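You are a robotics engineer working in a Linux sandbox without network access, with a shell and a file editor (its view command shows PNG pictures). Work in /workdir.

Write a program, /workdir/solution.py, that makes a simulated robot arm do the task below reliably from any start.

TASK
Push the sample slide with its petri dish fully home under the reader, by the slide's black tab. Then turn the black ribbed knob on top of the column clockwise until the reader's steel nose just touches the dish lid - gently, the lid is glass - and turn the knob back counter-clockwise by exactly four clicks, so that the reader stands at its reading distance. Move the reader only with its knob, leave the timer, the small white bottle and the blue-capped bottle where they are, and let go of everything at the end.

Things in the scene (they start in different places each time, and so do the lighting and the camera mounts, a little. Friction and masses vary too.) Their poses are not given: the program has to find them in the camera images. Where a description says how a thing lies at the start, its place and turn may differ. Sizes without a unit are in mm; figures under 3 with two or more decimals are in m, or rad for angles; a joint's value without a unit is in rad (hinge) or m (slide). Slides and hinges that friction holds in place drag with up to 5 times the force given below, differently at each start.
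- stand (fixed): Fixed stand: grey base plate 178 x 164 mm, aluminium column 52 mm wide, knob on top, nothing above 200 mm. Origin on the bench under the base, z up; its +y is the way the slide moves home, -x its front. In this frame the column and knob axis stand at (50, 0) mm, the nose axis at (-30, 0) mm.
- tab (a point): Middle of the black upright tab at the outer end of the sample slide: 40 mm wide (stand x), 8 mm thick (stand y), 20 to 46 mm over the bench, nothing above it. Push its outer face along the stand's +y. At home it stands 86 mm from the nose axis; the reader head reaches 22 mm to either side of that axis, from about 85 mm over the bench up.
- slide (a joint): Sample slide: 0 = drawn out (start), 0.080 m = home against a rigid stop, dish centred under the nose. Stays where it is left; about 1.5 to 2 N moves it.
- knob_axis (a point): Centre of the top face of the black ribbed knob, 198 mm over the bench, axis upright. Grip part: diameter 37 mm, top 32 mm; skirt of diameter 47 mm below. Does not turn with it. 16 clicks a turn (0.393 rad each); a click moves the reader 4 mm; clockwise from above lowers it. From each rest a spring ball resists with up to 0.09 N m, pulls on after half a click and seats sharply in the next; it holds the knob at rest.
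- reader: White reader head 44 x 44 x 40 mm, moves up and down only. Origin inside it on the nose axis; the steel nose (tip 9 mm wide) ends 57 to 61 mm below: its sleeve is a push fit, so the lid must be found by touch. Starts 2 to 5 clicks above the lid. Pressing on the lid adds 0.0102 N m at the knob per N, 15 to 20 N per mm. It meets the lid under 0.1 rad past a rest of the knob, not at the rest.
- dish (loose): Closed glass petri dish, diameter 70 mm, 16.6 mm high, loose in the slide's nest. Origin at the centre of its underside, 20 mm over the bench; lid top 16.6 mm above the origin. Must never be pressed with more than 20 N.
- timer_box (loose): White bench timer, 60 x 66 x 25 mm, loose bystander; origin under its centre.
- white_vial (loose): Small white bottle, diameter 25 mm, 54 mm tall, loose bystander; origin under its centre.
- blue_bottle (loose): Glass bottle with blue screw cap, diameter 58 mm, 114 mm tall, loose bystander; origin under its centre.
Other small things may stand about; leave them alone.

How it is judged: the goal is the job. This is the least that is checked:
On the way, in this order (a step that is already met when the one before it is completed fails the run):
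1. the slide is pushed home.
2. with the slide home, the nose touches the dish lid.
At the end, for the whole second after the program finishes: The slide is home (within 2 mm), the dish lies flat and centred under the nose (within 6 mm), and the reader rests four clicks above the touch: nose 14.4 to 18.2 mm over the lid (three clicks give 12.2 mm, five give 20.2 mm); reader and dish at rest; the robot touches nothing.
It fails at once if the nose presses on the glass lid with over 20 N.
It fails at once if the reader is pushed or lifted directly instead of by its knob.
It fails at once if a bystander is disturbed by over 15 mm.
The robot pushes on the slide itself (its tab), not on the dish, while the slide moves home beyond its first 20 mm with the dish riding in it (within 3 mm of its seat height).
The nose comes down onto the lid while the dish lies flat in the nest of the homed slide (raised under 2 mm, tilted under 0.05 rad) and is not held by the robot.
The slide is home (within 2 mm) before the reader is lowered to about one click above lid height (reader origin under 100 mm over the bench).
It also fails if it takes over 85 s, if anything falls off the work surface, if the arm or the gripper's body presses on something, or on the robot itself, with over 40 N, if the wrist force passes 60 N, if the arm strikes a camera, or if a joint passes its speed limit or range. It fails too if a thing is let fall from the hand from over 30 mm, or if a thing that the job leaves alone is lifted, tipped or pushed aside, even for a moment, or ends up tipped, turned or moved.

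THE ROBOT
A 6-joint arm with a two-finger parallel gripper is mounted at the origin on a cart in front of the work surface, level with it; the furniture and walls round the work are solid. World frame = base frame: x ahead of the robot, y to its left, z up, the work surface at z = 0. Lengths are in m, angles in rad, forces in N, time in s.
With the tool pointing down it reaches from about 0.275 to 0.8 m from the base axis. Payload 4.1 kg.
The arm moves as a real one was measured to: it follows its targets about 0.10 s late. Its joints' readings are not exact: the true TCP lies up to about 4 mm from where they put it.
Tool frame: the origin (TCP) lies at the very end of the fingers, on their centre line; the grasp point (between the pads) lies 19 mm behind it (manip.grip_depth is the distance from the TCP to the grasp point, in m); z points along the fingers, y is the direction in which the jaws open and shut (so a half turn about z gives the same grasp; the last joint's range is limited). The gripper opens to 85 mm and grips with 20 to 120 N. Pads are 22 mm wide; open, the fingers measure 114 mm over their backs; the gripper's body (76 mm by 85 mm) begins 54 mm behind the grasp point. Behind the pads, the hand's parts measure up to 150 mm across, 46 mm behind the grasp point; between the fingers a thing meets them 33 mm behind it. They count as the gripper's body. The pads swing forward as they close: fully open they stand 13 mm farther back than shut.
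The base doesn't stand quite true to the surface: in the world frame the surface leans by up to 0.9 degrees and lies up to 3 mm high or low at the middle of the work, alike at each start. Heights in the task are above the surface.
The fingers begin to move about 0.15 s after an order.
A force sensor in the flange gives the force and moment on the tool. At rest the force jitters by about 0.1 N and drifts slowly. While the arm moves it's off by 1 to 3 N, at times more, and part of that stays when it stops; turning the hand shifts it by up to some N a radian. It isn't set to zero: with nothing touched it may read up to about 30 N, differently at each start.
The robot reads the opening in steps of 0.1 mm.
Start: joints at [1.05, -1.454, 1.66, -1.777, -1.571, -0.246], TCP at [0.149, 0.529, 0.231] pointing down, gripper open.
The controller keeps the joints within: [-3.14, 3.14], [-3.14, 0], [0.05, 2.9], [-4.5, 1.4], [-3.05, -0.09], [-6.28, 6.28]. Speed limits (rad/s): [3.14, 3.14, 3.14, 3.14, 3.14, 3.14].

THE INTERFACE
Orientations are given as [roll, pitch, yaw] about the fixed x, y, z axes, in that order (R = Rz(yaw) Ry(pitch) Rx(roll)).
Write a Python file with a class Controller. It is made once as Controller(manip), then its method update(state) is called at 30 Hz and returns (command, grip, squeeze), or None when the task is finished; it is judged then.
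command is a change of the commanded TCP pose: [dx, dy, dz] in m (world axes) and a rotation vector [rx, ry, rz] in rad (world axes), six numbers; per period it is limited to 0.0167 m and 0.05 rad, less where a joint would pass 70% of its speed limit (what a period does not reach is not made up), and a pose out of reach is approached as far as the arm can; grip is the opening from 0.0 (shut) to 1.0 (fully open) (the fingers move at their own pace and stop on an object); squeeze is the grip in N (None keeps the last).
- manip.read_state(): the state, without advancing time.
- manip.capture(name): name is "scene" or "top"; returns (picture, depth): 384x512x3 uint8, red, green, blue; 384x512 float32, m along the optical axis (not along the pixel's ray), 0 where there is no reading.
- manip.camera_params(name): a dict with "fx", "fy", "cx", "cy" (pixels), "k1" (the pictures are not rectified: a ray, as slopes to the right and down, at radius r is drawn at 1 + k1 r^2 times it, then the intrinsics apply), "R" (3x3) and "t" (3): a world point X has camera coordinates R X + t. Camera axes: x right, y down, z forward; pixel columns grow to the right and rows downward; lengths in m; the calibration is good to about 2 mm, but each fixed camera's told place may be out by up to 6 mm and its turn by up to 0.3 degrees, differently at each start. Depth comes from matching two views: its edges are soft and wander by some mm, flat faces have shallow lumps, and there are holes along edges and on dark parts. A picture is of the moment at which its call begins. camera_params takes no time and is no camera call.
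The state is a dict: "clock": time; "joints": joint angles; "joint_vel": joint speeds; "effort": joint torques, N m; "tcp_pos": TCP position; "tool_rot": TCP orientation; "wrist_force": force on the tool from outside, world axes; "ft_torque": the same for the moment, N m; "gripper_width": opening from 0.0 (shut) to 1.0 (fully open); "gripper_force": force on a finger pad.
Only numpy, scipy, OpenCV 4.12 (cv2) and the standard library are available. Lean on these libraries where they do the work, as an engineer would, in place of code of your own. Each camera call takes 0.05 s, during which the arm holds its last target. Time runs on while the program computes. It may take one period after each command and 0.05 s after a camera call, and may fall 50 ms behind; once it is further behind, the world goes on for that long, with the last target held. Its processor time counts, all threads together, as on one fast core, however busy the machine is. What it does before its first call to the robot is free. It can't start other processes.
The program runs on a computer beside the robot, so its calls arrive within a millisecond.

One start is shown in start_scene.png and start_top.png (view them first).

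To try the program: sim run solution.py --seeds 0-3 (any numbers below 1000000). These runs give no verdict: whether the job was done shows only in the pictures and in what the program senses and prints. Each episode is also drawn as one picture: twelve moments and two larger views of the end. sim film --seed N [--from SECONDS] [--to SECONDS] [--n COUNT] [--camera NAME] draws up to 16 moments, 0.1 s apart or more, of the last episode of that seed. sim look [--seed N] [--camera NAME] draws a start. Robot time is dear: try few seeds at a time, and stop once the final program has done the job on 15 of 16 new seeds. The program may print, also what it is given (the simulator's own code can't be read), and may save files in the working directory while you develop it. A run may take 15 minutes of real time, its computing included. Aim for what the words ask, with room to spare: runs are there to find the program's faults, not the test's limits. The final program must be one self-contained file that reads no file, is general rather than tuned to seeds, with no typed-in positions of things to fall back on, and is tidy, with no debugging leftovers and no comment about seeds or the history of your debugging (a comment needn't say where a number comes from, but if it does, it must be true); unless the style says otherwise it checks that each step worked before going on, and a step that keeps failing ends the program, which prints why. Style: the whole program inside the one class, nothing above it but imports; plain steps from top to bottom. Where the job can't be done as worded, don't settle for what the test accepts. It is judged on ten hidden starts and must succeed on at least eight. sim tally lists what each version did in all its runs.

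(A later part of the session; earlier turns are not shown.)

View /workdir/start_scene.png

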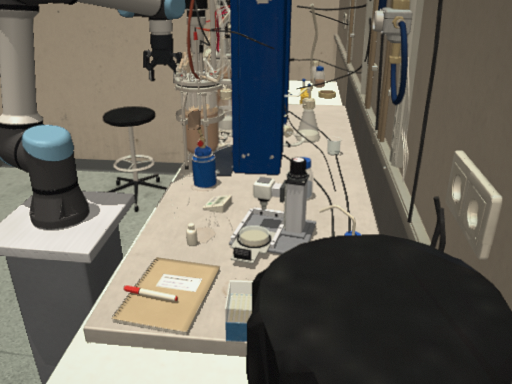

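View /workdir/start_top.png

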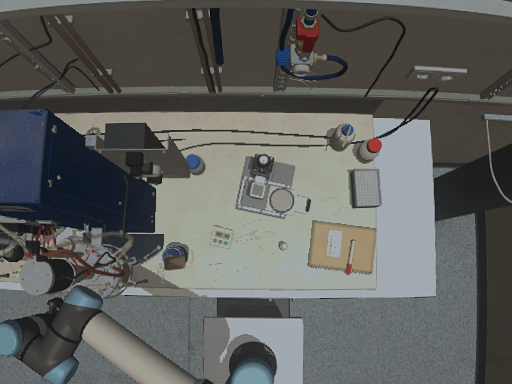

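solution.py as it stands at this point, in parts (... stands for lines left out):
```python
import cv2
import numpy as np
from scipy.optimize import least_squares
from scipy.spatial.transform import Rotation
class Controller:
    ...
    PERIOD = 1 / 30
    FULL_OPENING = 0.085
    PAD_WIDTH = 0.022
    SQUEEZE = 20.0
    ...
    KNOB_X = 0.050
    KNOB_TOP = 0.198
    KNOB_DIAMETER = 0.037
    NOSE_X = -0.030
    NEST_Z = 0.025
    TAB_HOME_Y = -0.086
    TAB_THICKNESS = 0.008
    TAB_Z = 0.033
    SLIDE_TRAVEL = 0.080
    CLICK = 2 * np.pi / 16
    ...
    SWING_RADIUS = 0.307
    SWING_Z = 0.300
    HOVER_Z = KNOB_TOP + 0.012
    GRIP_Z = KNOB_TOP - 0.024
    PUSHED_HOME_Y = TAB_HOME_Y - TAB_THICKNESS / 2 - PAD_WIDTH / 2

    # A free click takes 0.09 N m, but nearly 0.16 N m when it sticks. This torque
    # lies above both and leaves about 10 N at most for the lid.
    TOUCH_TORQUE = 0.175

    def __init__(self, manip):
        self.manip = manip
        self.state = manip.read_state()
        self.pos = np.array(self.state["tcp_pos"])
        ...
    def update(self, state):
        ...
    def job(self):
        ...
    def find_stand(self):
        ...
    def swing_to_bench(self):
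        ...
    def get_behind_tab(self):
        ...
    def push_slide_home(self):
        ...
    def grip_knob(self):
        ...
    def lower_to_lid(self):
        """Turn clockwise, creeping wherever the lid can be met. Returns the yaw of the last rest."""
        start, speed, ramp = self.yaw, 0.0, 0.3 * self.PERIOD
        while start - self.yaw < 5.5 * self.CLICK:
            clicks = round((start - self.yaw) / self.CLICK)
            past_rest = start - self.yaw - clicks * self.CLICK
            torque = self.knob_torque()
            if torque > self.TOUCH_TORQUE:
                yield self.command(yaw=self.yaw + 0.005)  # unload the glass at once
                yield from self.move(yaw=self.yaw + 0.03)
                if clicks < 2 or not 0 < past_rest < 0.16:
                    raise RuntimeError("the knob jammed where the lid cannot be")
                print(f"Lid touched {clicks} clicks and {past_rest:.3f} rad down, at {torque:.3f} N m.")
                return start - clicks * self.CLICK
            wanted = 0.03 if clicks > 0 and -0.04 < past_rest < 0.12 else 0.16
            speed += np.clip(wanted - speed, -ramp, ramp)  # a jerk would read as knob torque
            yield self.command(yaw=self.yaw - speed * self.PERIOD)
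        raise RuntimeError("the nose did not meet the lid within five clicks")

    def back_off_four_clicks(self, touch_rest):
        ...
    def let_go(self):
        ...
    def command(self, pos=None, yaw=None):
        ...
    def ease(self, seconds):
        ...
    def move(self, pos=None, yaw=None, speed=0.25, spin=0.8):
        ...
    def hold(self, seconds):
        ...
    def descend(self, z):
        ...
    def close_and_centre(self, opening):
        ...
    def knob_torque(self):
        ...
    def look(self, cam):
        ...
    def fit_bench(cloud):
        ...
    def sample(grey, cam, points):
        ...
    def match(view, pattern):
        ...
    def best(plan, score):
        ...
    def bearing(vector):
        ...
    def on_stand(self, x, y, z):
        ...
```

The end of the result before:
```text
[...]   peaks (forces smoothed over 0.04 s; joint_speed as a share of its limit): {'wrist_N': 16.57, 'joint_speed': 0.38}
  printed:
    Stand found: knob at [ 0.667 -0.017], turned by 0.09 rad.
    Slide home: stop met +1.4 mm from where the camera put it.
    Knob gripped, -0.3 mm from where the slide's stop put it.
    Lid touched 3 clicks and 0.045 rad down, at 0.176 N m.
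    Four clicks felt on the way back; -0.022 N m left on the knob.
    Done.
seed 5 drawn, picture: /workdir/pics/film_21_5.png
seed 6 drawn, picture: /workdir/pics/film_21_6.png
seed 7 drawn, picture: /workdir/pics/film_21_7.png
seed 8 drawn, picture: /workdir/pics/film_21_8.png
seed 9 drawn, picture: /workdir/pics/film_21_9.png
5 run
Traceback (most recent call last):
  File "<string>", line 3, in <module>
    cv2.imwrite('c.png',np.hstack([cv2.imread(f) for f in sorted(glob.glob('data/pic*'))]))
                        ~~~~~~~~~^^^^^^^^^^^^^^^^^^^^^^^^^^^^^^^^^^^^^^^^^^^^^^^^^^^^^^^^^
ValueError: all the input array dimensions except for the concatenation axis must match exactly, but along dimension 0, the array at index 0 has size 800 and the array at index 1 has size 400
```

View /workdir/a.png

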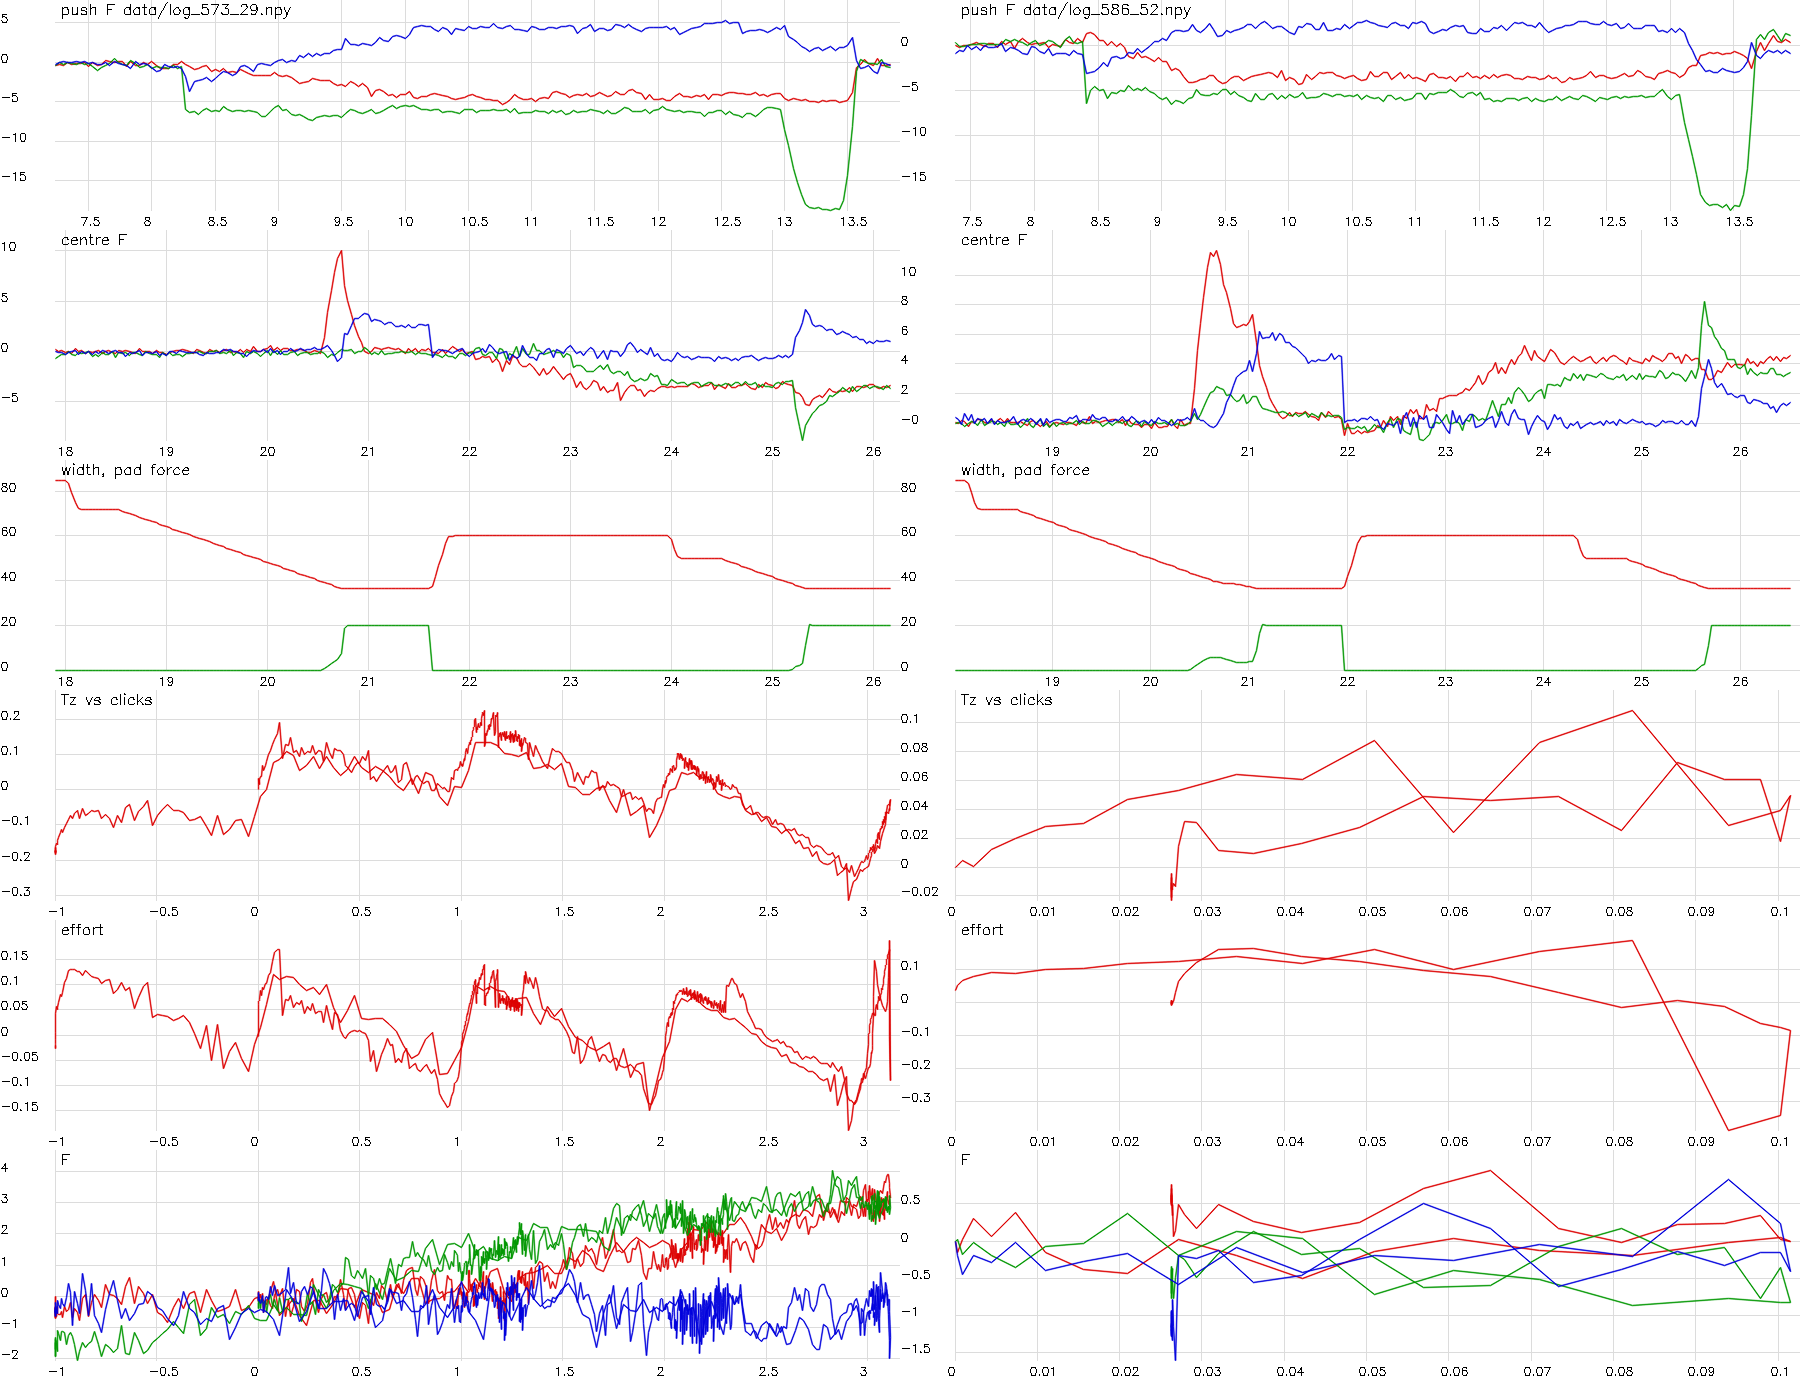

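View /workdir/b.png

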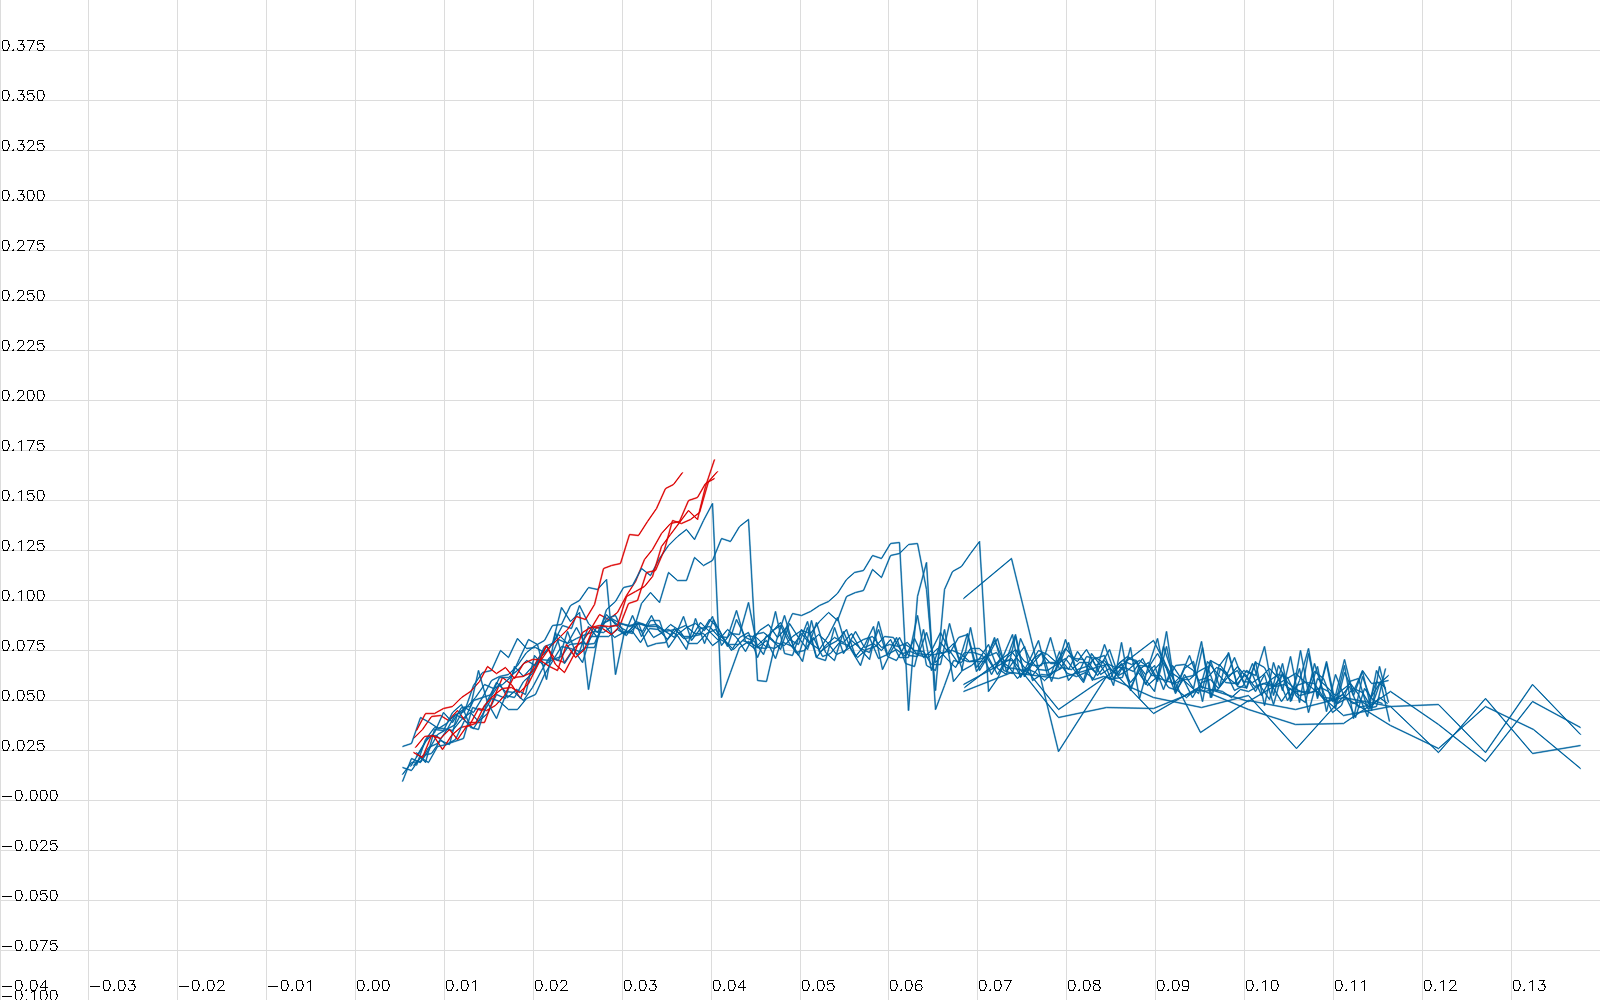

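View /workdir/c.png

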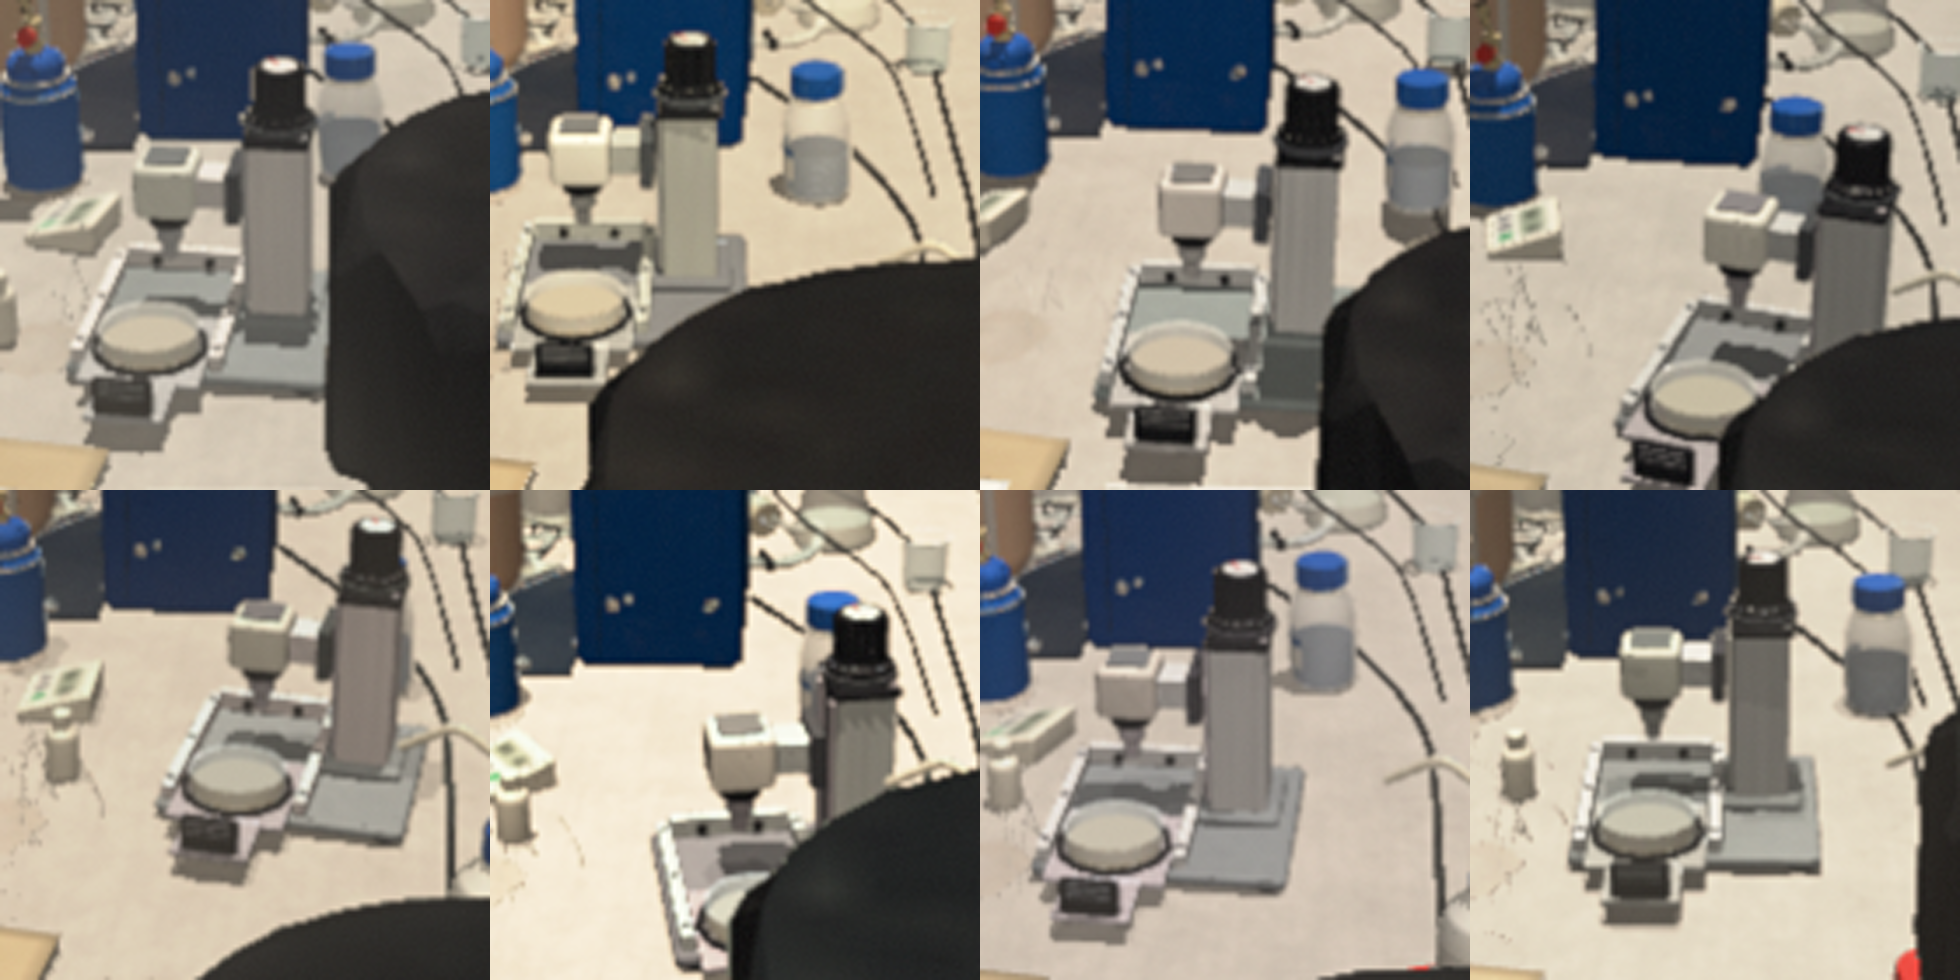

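```bash
cd /workdir; sed -i 's/wanted = 0.03 if clicks > 0 and -0.04 < past_rest/wanted = 0.03 if -0.04 < past_rest/; s/Turn clockwise, creeping wherever the lid can be met. Returns the yaw of the last rest./Turn clockwise to the touch, creeping past each rest. Returns the yaw of the last rest./' solution.py; grep -n "wanted\|creeping" solution.py; python3 -c "
import cv2,glob,numpy as np
P=[cv2.imread(f) for f in sorted(glob.glob('data/pic*'))]
cv2.imwrite('c.png',np.hstack([p for p in P if len(p)>500]))
for f in sorted(glob.glob('data/log*')):
    L=np.load(f);a=L[L[:,1]==7];i=a[:,5].argmin();off=np.mean((a[:,15]-a[:,18])[i-12:i]);print(f,(a[i-3:i+6,15]-off).round(3),(a[i:,19].max()-a[i,19]).round(5))
"
```

View /workdir/c.png

```text
183:        """Turn clockwise to the touch, creeping past each rest. Returns the yaw of the last rest."""
196:            wanted = 0.03 if -0.04 < past_rest < 0.12 else 0.16
197:            speed += np.clip(wanted - speed, -ramp, ramp)  # a jerk would read as knob torque
data/log_573_29.npy [0.161 0.164 0.16  0.166 0.176 0.145 0.152 0.138 0.14 ] 0.00089
data/log_586_52.npy [0.16  0.096 0.158 0.181 0.101 0.111 0.122 0.09  0.133] 0.00752
data/log_596_54.npy [0.156 0.157 0.168 0.174 0.178 0.167 0.148 0.134 0.133] 0.00089
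data/log_654_-30.npy [0.16  0.168 0.187 0.201 0.206 0.167 0.158 0.156 0.127] 0.00089
data/log_666_-15.npy [0.152 0.167 0.182 0.183 0.186 0.16  0.159 0.15  0.135] 0.00089
```

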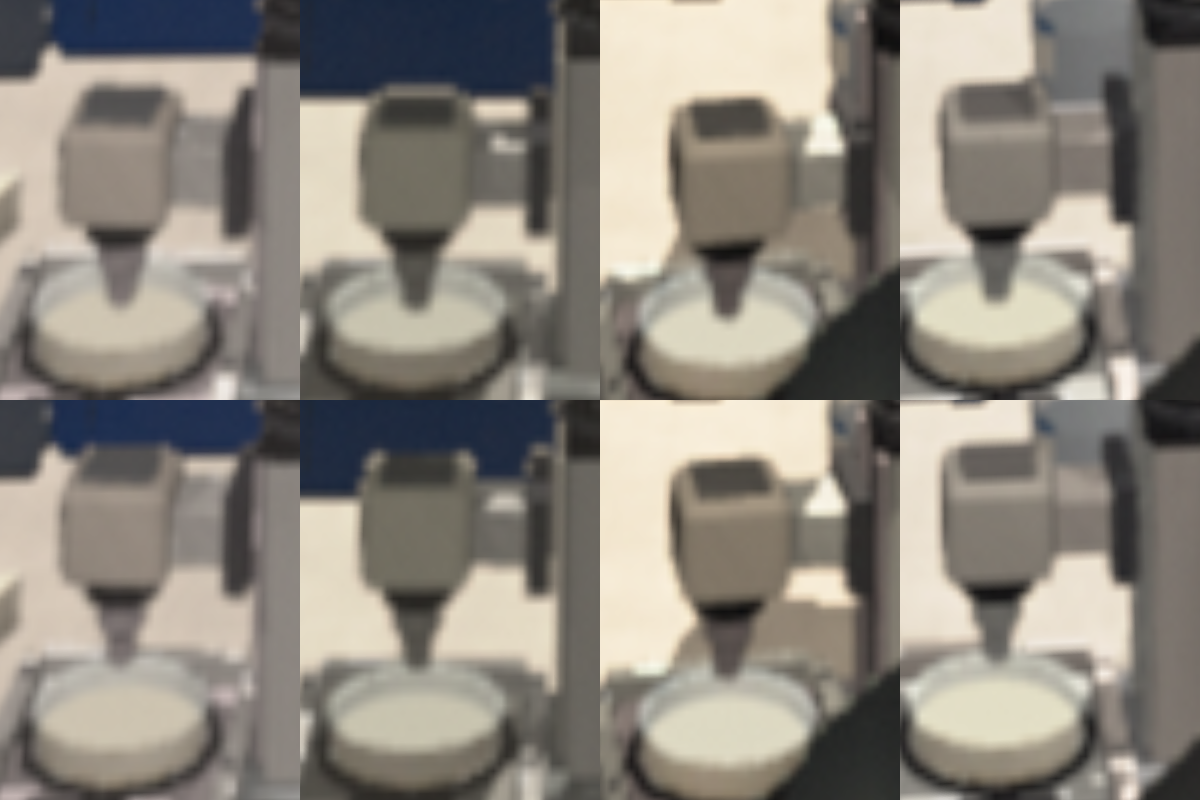

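```bash
cd /workdir; sed -i 's/lies above both and leaves about 10 N at most for the lid./lies above both and presses the lid with about 10 N./' solution.py; sim run solution.py --seeds 8; sim run solution.py --seeds 100-107
```

```text
seed 8: ran (67.41 s, 0.19 s of it while the program computed)
  peaks (forces smoothed over 0.04 s; joint_speed as a share of its limit): {'wrist_N': 18.46, 'joint_speed': 0.38}
  printed:
    Stand found: knob at [0.587 0.049], turned by 0.13 rad.
    Slide home: stop met +3.5 mm from where the camera put it.
    Knob gripped, +0.5 mm from where the slide's stop put it.
    Lid touched 5 clicks and 0.039 rad down, at 0.181 N m.
    Four clicks felt on the way back; +0.002 N m left on the knob.
    Done.
seed 8 drawn, picture: /workdir/pics/film_22_8.png
1 run
seed 100: ran (56.34 s, 0.12 s of it while the program computed)
  peaks (forces smoothed over 0.04 s; joint_speed as a share of its limit): {'wrist_N': 19.17, 'joint_speed': 0.38}
  printed:
    Stand found: knob at [0.616 0.043], turned by 0.12 rad.
    Slide home: stop met +10.2 mm from where the camera put it.
    Knob gripped, -0.1 mm from where the slide's stop put it.
    Lid touched 3 clicks and 0.040 rad down, at 0.176 N m.
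    Four clicks felt on the way back; +0.002 N m left on the knob.
    Done.
seed 101: ran (67.32 s, 0.13 s of it while the program computed)
  peaks (forces smoothed over 0.04 s; joint_speed as a share of its limit): {'wrist_N': 17.58, 'joint_speed': 0.38}
  printed:
    Stand found: knob at [0.692 0.017], turned by -0.23 rad.
    Slide home: stop met +2.4 mm from where the camera put it.
    Knob gripped, -0.3 mm from where the slide's stop put it.
    Lid touched 5 clicks and 0.043 rad down, at 0.176 N m.
    Four clicks felt on the way back; -0.011 N m left on the knob.
    Done.
seed 102: ran (54.38 s, 0.19 s of it while the program computed)
  peaks (forces smoothed over 0.04 s; joint_speed as a share of its limit): {'wrist_N': 18.7, 'joint_speed': 0.4}
  printed:
    Stand found: knob at [ 0.617 -0.076], turned by -0.21 rad.
    Slide home: stop met -3.3 mm from where the camera put it.
    Knob gripped, +0.1 mm from where the slide's stop put it.
    Lid touched 3 clicks and 0.043 rad down, at 0.180 N m.
    Four clicks felt on the way back; +0.007 N m left on the knob.
    Done.
seed 103: ran (65.5 s, 0.18 s of it while the program computed)
  peaks (forces smoothed over 0.04 s; joint_speed as a share of its limit): {'wrist_N': 20.47, 'joint_speed': 0.38}
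  printed:
    Stand found: knob at [0.549 0.014], turned by 0.15 rad.
    Slide home: stop met -9.2 mm from where the camera put it.
    Knob gripped, +0.5 mm from where the slide's stop put it.
    Lid touched 5 clicks and 0.040 rad down, at 0.176 N m.
    Four clicks felt on the way back; +0.006 N m left on the knob.
    Done.
seed 104: ran (55.2 s, 0.12 s of it while the program computed)
  peaks (forces smoothed over 0.04 s; joint_speed as a share of its limit): {'wrist_N': 19.67, 'joint_speed': 0.38}
  printed:
    Stand found: knob at [0.602 0.014], turned by -0.17 rad.
    Slide home: stop met +1.1 mm from where the camera put it.
    Knob gripped, +0.4 mm from where the slide's stop put it.
    Lid touched 3 clicks and 0.037 rad down, at 0.178 N m.
    Four clicks felt on the way back; -0.002 N m left on the knob.
    Done.
seed 105: ran (54.28 s, 0.17 s of it while the program computed)
  peaks (forces smoothed over 0.04 s; joint_speed as a share of its limit): {'wrist_N': 19.16, 'joint_speed': 0.38}
  printed:
    Stand found: knob at [0.663 0.049], turned by -0.06 rad.
    Slide home: stop met -6.8 mm from where the camera put it.
    Knob gripped, +0.3 mm from where the slide's stop put it.
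    Lid touched 3 clicks and 0.042 rad down, at 0.179 N m.
    Four clicks felt on the way back; +0.009 N m left on the knob.
    Done.
seed 106: ran (62.03 s, 0.12 s of it while the program computed)
  peaks (forces smoothed over 0.04 s; joint_speed as a share of its limit): {'wrist_N': 17.96, 'joint_speed': 0.39}
  printed:
    Stand found: knob at [ 0.678 -0.058], turned by 0.03 rad.
    Slide home: stop met +5.3 mm from where the camera put it.
    Knob gripped, +0.7 mm from where the slide's stop put it.
    Lid touched 4 clicks and 0.040 rad down, at 0.176 N m.
    Four clicks felt on the way back; +0.005 N m left on the knob.
    Done.
seed 107: ran (67.68 s, 0.19 s of it while the program computed)
  peaks (forces smoothed over 0.04 s; joint_speed as a share of its limit): {'wrist_N': 19.31, 'joint_speed': 0.39}
  printed:
    Stand found: knob at [ 0.683 -0.05 ], turned by -0.01 rad.
    Slide home: stop met +6.0 mm from where the camera put it.
    Knob gripped, +0.6 mm from where the slide's stop put it.
    Lid touched 5 clicks and 0.033 rad down, at 0.177 N m.
    Four clicks felt on the way back; +0.005 N m left on the knob.
    Done.
seed 100 drawn, picture: /workdir/pics/film_30_100.png
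seed 101 drawn, picture: /workdir/pics/film_30_101.png
seed 102 drawn, picture: /workdir/pics/film_30_102.png
seed 103 drawn, picture: /workdir/pics/film_30_103.png
seed 104 drawn, picture: /workdir/pics/film_30_104.png
seed 105 drawn, picture: /workdir/pics/film_30_105.png
seed 106 drawn, picture: /workdir/pics/film_30_106.png
seed 107 drawn, picture: /workdir/pics/film_30_107.png
8 run
```

```bash
cd /workdir; sim run solution.py --seeds 108-115; sim tally; python3 -c "
import cv2,glob,numpy as np
P=[cv2.resize(cv2.imread(glob.glob('pics/film_*_%d.png'%s)[0])[810:1000,790:990],None,fx=2.4,fy=2.4,interpolation=cv2.INTER_CUBIC) for s in range(100,116)]
cv2.imwrite('c.png',np.vstack([np.hstack(P[i:i+4]) for i in range(0,16,4)]))"
```

View /workdir/c.png

View /workdir/pics/film_30_107.png

```text
seed 108: ran (67.35 s, 0.17 s of it while the program computed)
  peaks (forces smoothed over 0.04 s; joint_speed as a share of its limit): {'wrist_N': 18.19, 'joint_speed': 0.4}
  printed:
    Stand found: knob at [ 0.585 -0.063], turned by -0.04 rad.
    Slide home: stop met +5.6 mm from where the camera put it.
    Knob gripped, +0.2 mm from where the slide's stop put it.
    Lid touched 5 clicks and 0.040 rad down, at 0.179 N m.
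    Four clicks felt on the way back; -0.002 N m left on the knob.
    Done.
seed 109: ran (49.8 s, 0.12 s of it while the program computed)
  peaks (forces smoothed over 0.04 s; joint_speed as a share of its limit): {'wrist_N': 19.61, 'joint_speed': 0.38}
  printed:
    Stand found: knob at [ 0.605 -0.025], turned by -0.29 rad.
    Slide home: stop met +11.0 mm from where the camera put it.
    Knob gripped, -0.6 mm from where the slide's stop put it.
    Lid touched 2 clicks and 0.038 rad down, at 0.175 N m.
    Four clicks felt on the way back; -0.026 N m left on the knob.
    Done.
seed 110: ran (68.04 s, 0.19 s of it while the program computed)
  peaks (forces smoothed over 0.04 s; joint_speed as a share of its limit): {'wrist_N': 18.53, 'joint_speed': 0.38}
  printed:
    Stand found: knob at [0.647 0.042], turned by 0.09 rad.
    Slide home: stop met +1.7 mm from where the camera put it.
    Knob gripped, +0.1 mm from where the slide's stop put it.
    Lid touched 5 clicks and 0.033 rad down, at 0.183 N m.
    Four clicks felt on the way back; -0.000 N m left on the knob.
    Done.
seed 111: ran (56.11 s, 0.19 s of it while the program computed)
  peaks (forces smoothed over 0.04 s; joint_speed as a share of its limit): {'wrist_N': 18.44, 'joint_speed': 0.38}
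  printed:
    Stand found: knob at [ 0.642 -0.013], turned by 0.13 rad.
    Slide home: stop met +7.0 mm from where the camera put it.
    Knob gripped, -0.0 mm from where the slide's stop put it.
    Lid touched 3 clicks and 0.044 rad down, at 0.184 N m.
    Four clicks felt on the way back; -0.012 N m left on the knob.
    Done.
seed 112: ran (48.88 s, 0.16 s of it while the program computed)
  peaks (forces smoothed over 0.04 s; joint_speed as a share of its limit): {'wrist_N': 18.38, 'joint_speed': 0.38}
  printed:
    Stand found: knob at [0.65  0.023], turned by -0.08 rad.
    Slide home: stop met -3.6 mm from where the camera put it.
    Knob gripped, -0.7 mm from where the slide's stop put it.
    Lid touched 2 clicks and 0.044 rad down, at 0.178 N m.
    Four clicks felt on the way back; -0.007 N m left on the knob.
    Done.
seed 113: ran (66.42 s, 0.17 s of it while the program computed)
  peaks (forces smoothed over 0.04 s; joint_speed as a share of its limit): {'wrist_N': 18.75, 'joint_speed': 0.38}
  printed:
    Stand found: knob at [0.596 0.009], turned by 0.01 rad.
    Slide home: stop met -1.2 mm from where the camera put it.
    Knob gripped, +0.1 mm from where the slide's stop put it.
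    Lid touched 5 clicks and 0.040 rad down, at 0.178 N m.
    Four clicks felt on the way back; -0.000 N m left on the knob.
    Done.
seed 114: ran (50.62 s, 0.2 s of it while the program computed)
  peaks (forces smoothed over 0.04 s; joint_speed as a share of its limit): {'wrist_N': 17.66, 'joint_speed': 0.41}
  printed:
    Stand found: knob at [ 0.642 -0.104], turned by -0.10 rad.
    Slide home: stop met +6.8 mm from where the camera put it.
    Knob gripped, +1.2 mm from where the slide's stop put it.
    Lid touched 2 clicks and 0.037 rad down, at 0.178 N m.
    Four clicks felt on the way back; +0.018 N m left on the knob.
    Done.
seed 115: ran (55.2 s, 0.15 s of it while the program computed)
  peaks (forces smoothed over 0.04 s; joint_speed as a share of its limit): {'wrist_N': 18.69, 'joint_speed': 0.38}
  printed:
    Stand found: knob at [0.596 0.001], turned by 0.11 rad.
    Slide home: stop met +2.8 mm from where the camera put it.
    Knob gripped, -0.1 mm from where the slide's stop put it.
    Lid touched 3 clicks and 0.038 rad down, at 0.186 N m.
    Four clicks felt on the way back; +0.004 N m left on the knob.
    Done.
seed 108 drawn, picture: /workdir/pics/film_38_108.png
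seed 109 drawn, picture: /workdir/pics/film_38_109.png
seed 110 drawn, picture: /workdir/pics/film_38_110.png
seed 111 drawn, picture: /workdir/pics/film_38_111.png
seed 112 drawn, picture: /workdir/pics/film_38_112.png
seed 113 drawn, picture: /workdir/pics/film_38_113.png
seed 114 drawn, picture: /workdir/pics/film_38_114.png
seed 115 drawn, picture: /workdir/pics/film_38_115.png
8 run
version 1, grab.py: 8 runs, on seeds 0-7; peak wrist force 0 N, highest fall 0 mm, largest shift of a thing to be left alone 0 mm
version 2, proto.py: 2 runs, on seeds 0-1; peak wrist force 22 N, highest fall 0 mm, largest shift of a thing to be left alone 0 mm
version 3, proto.py: 4 runs, on seeds 1-4; peak wrist force 22 N, highest fall 0 mm, largest shift of a thing to be left alone 0 mm
version 4, exp.py: 1 runs, on seeds 3; peak wrist force 21 N, highest fall 0 mm, largest shift of a thing to be left alone 0 mm
version 5, exp.py: 1 runs, on seeds 3; peak wrist force 21 N, highest fall 0 mm, largest shift of a thing to be left alone 0 mm
version 6, dev.py: 5 runs, on seeds 5-9; peak wrist force 19 N, highest fall 0 mm, largest shift of a thing to be left alone 0 mm
version 7, solution.py as it stands: 17 runs, on seeds 8,100-115; peak wrist force 20 N, highest fall 0 mm, largest shift of a thing to be left alone 0 mm
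```

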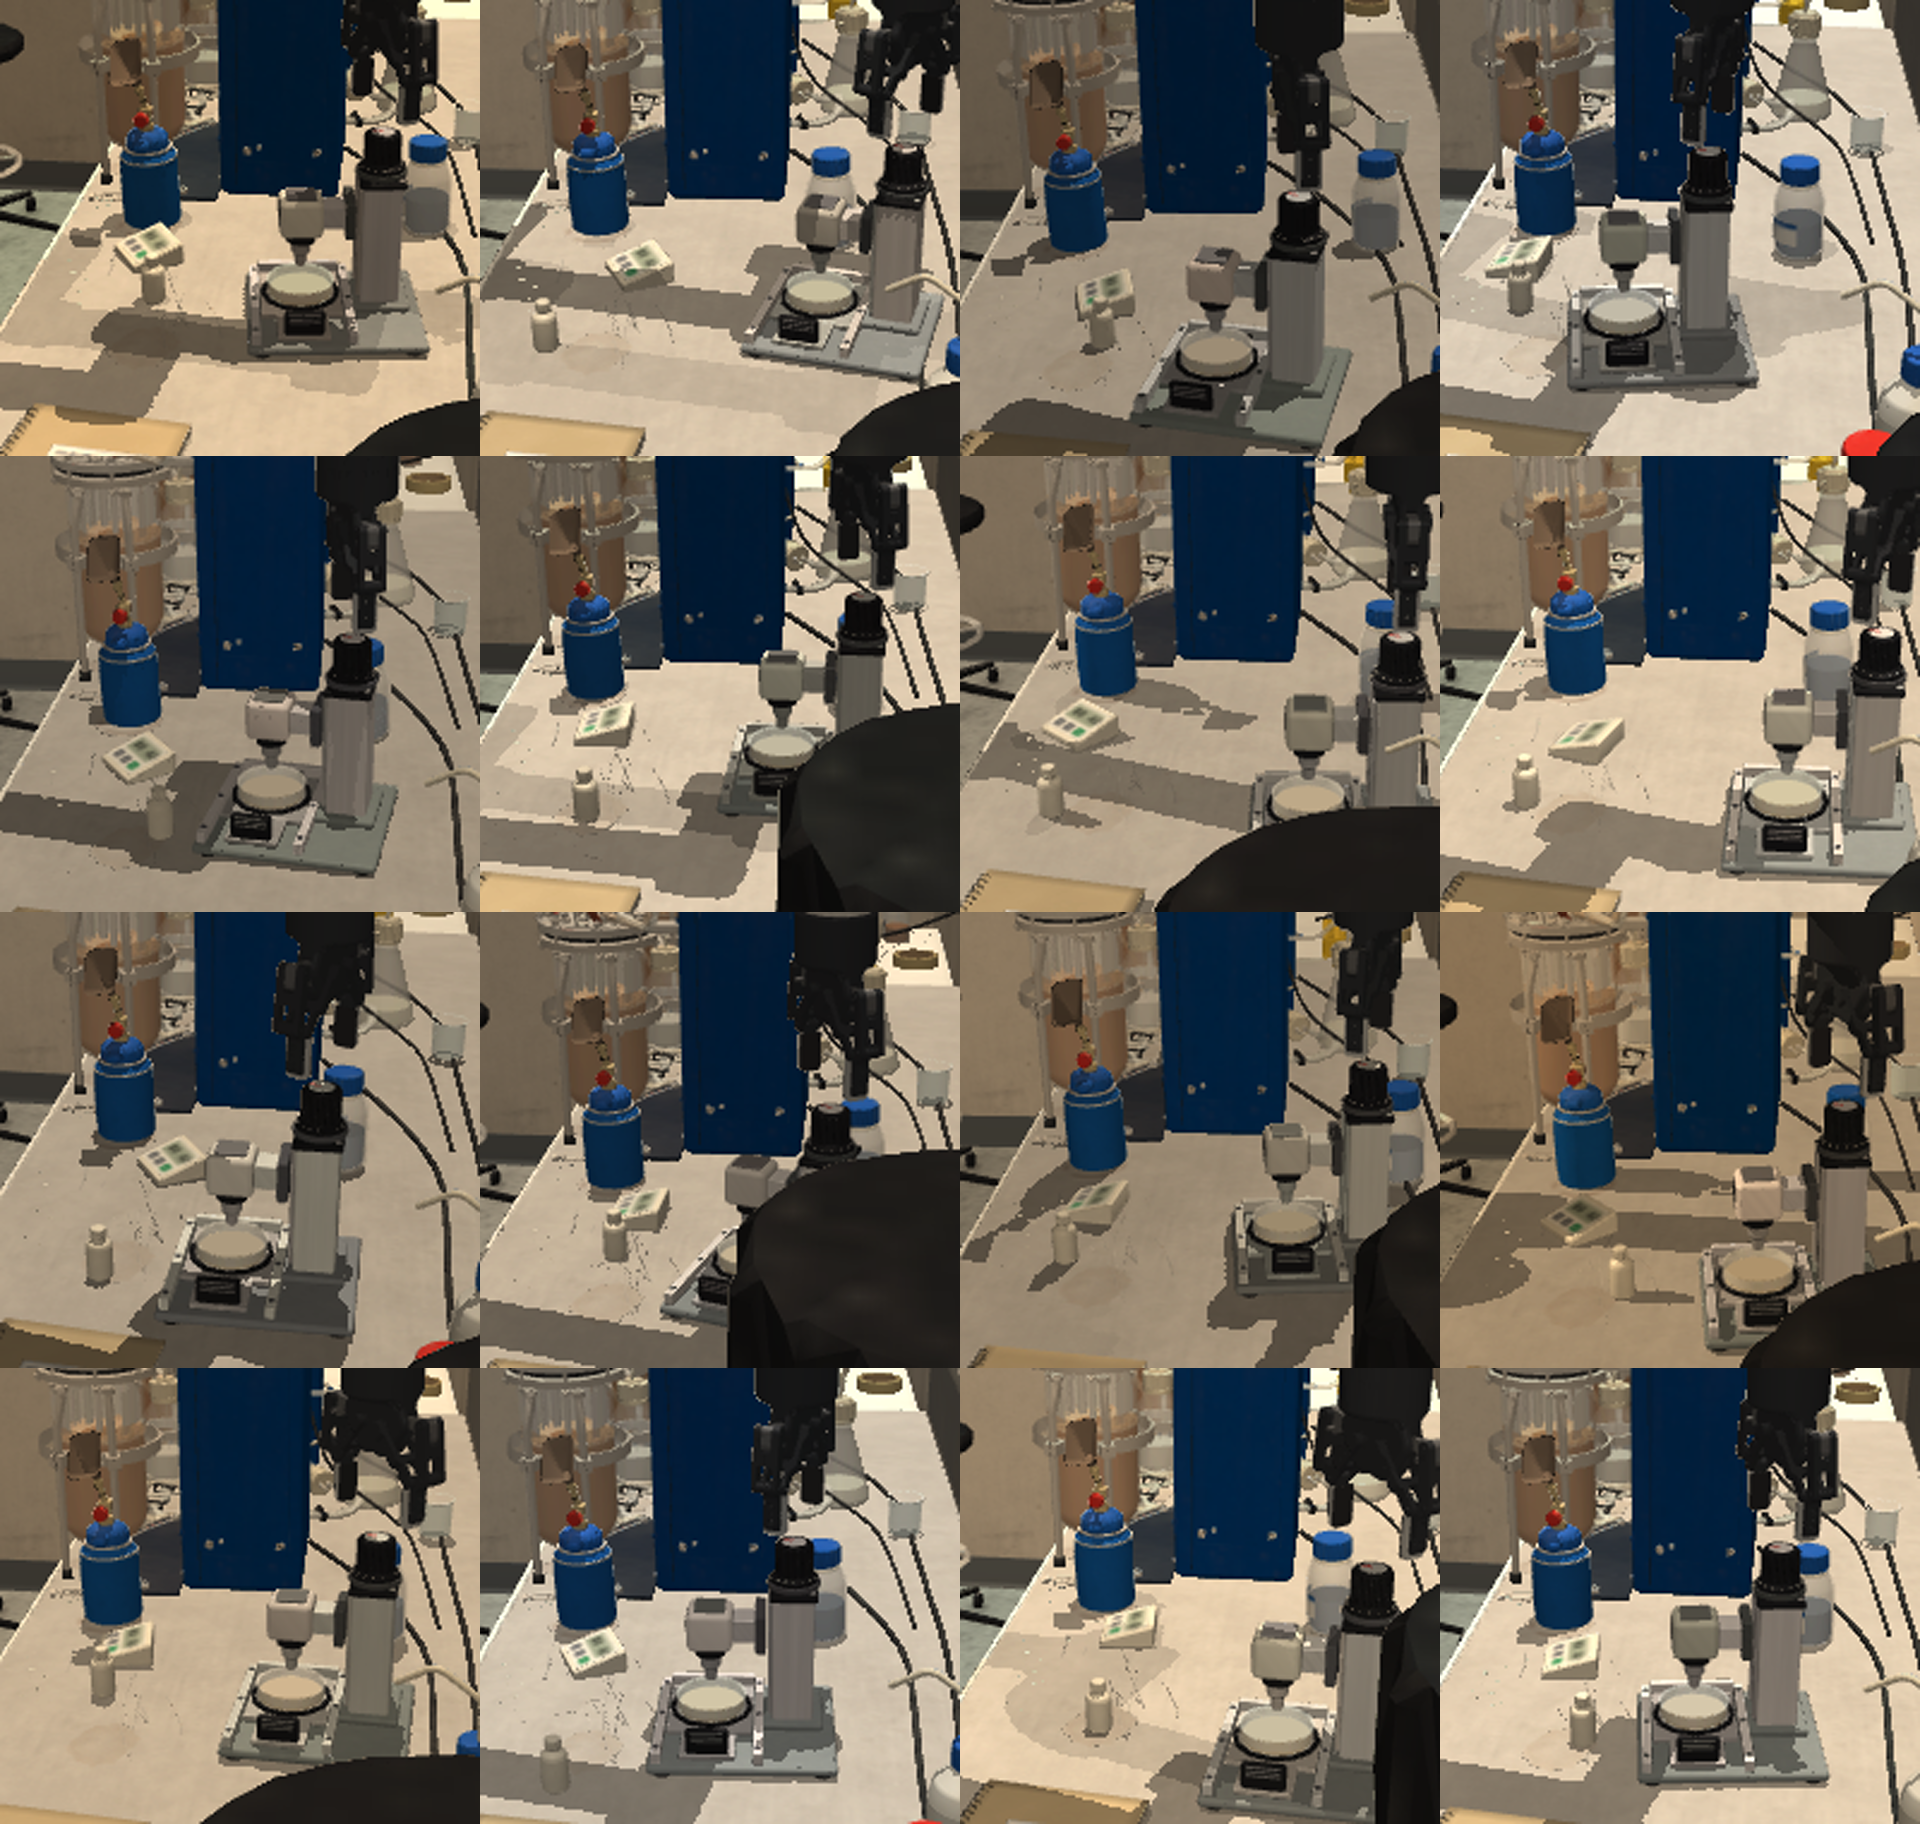

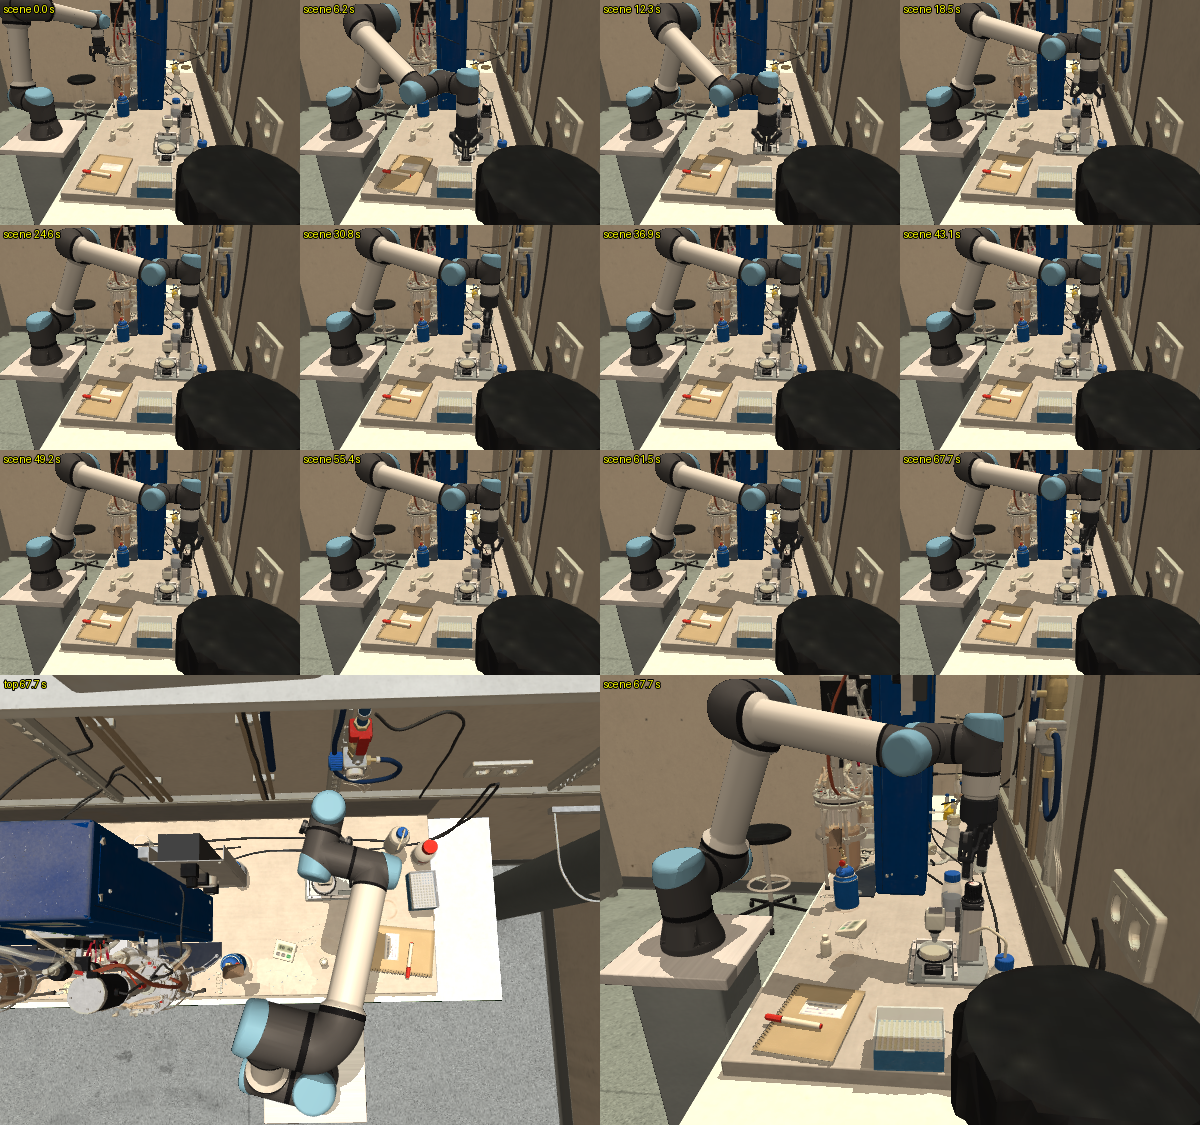

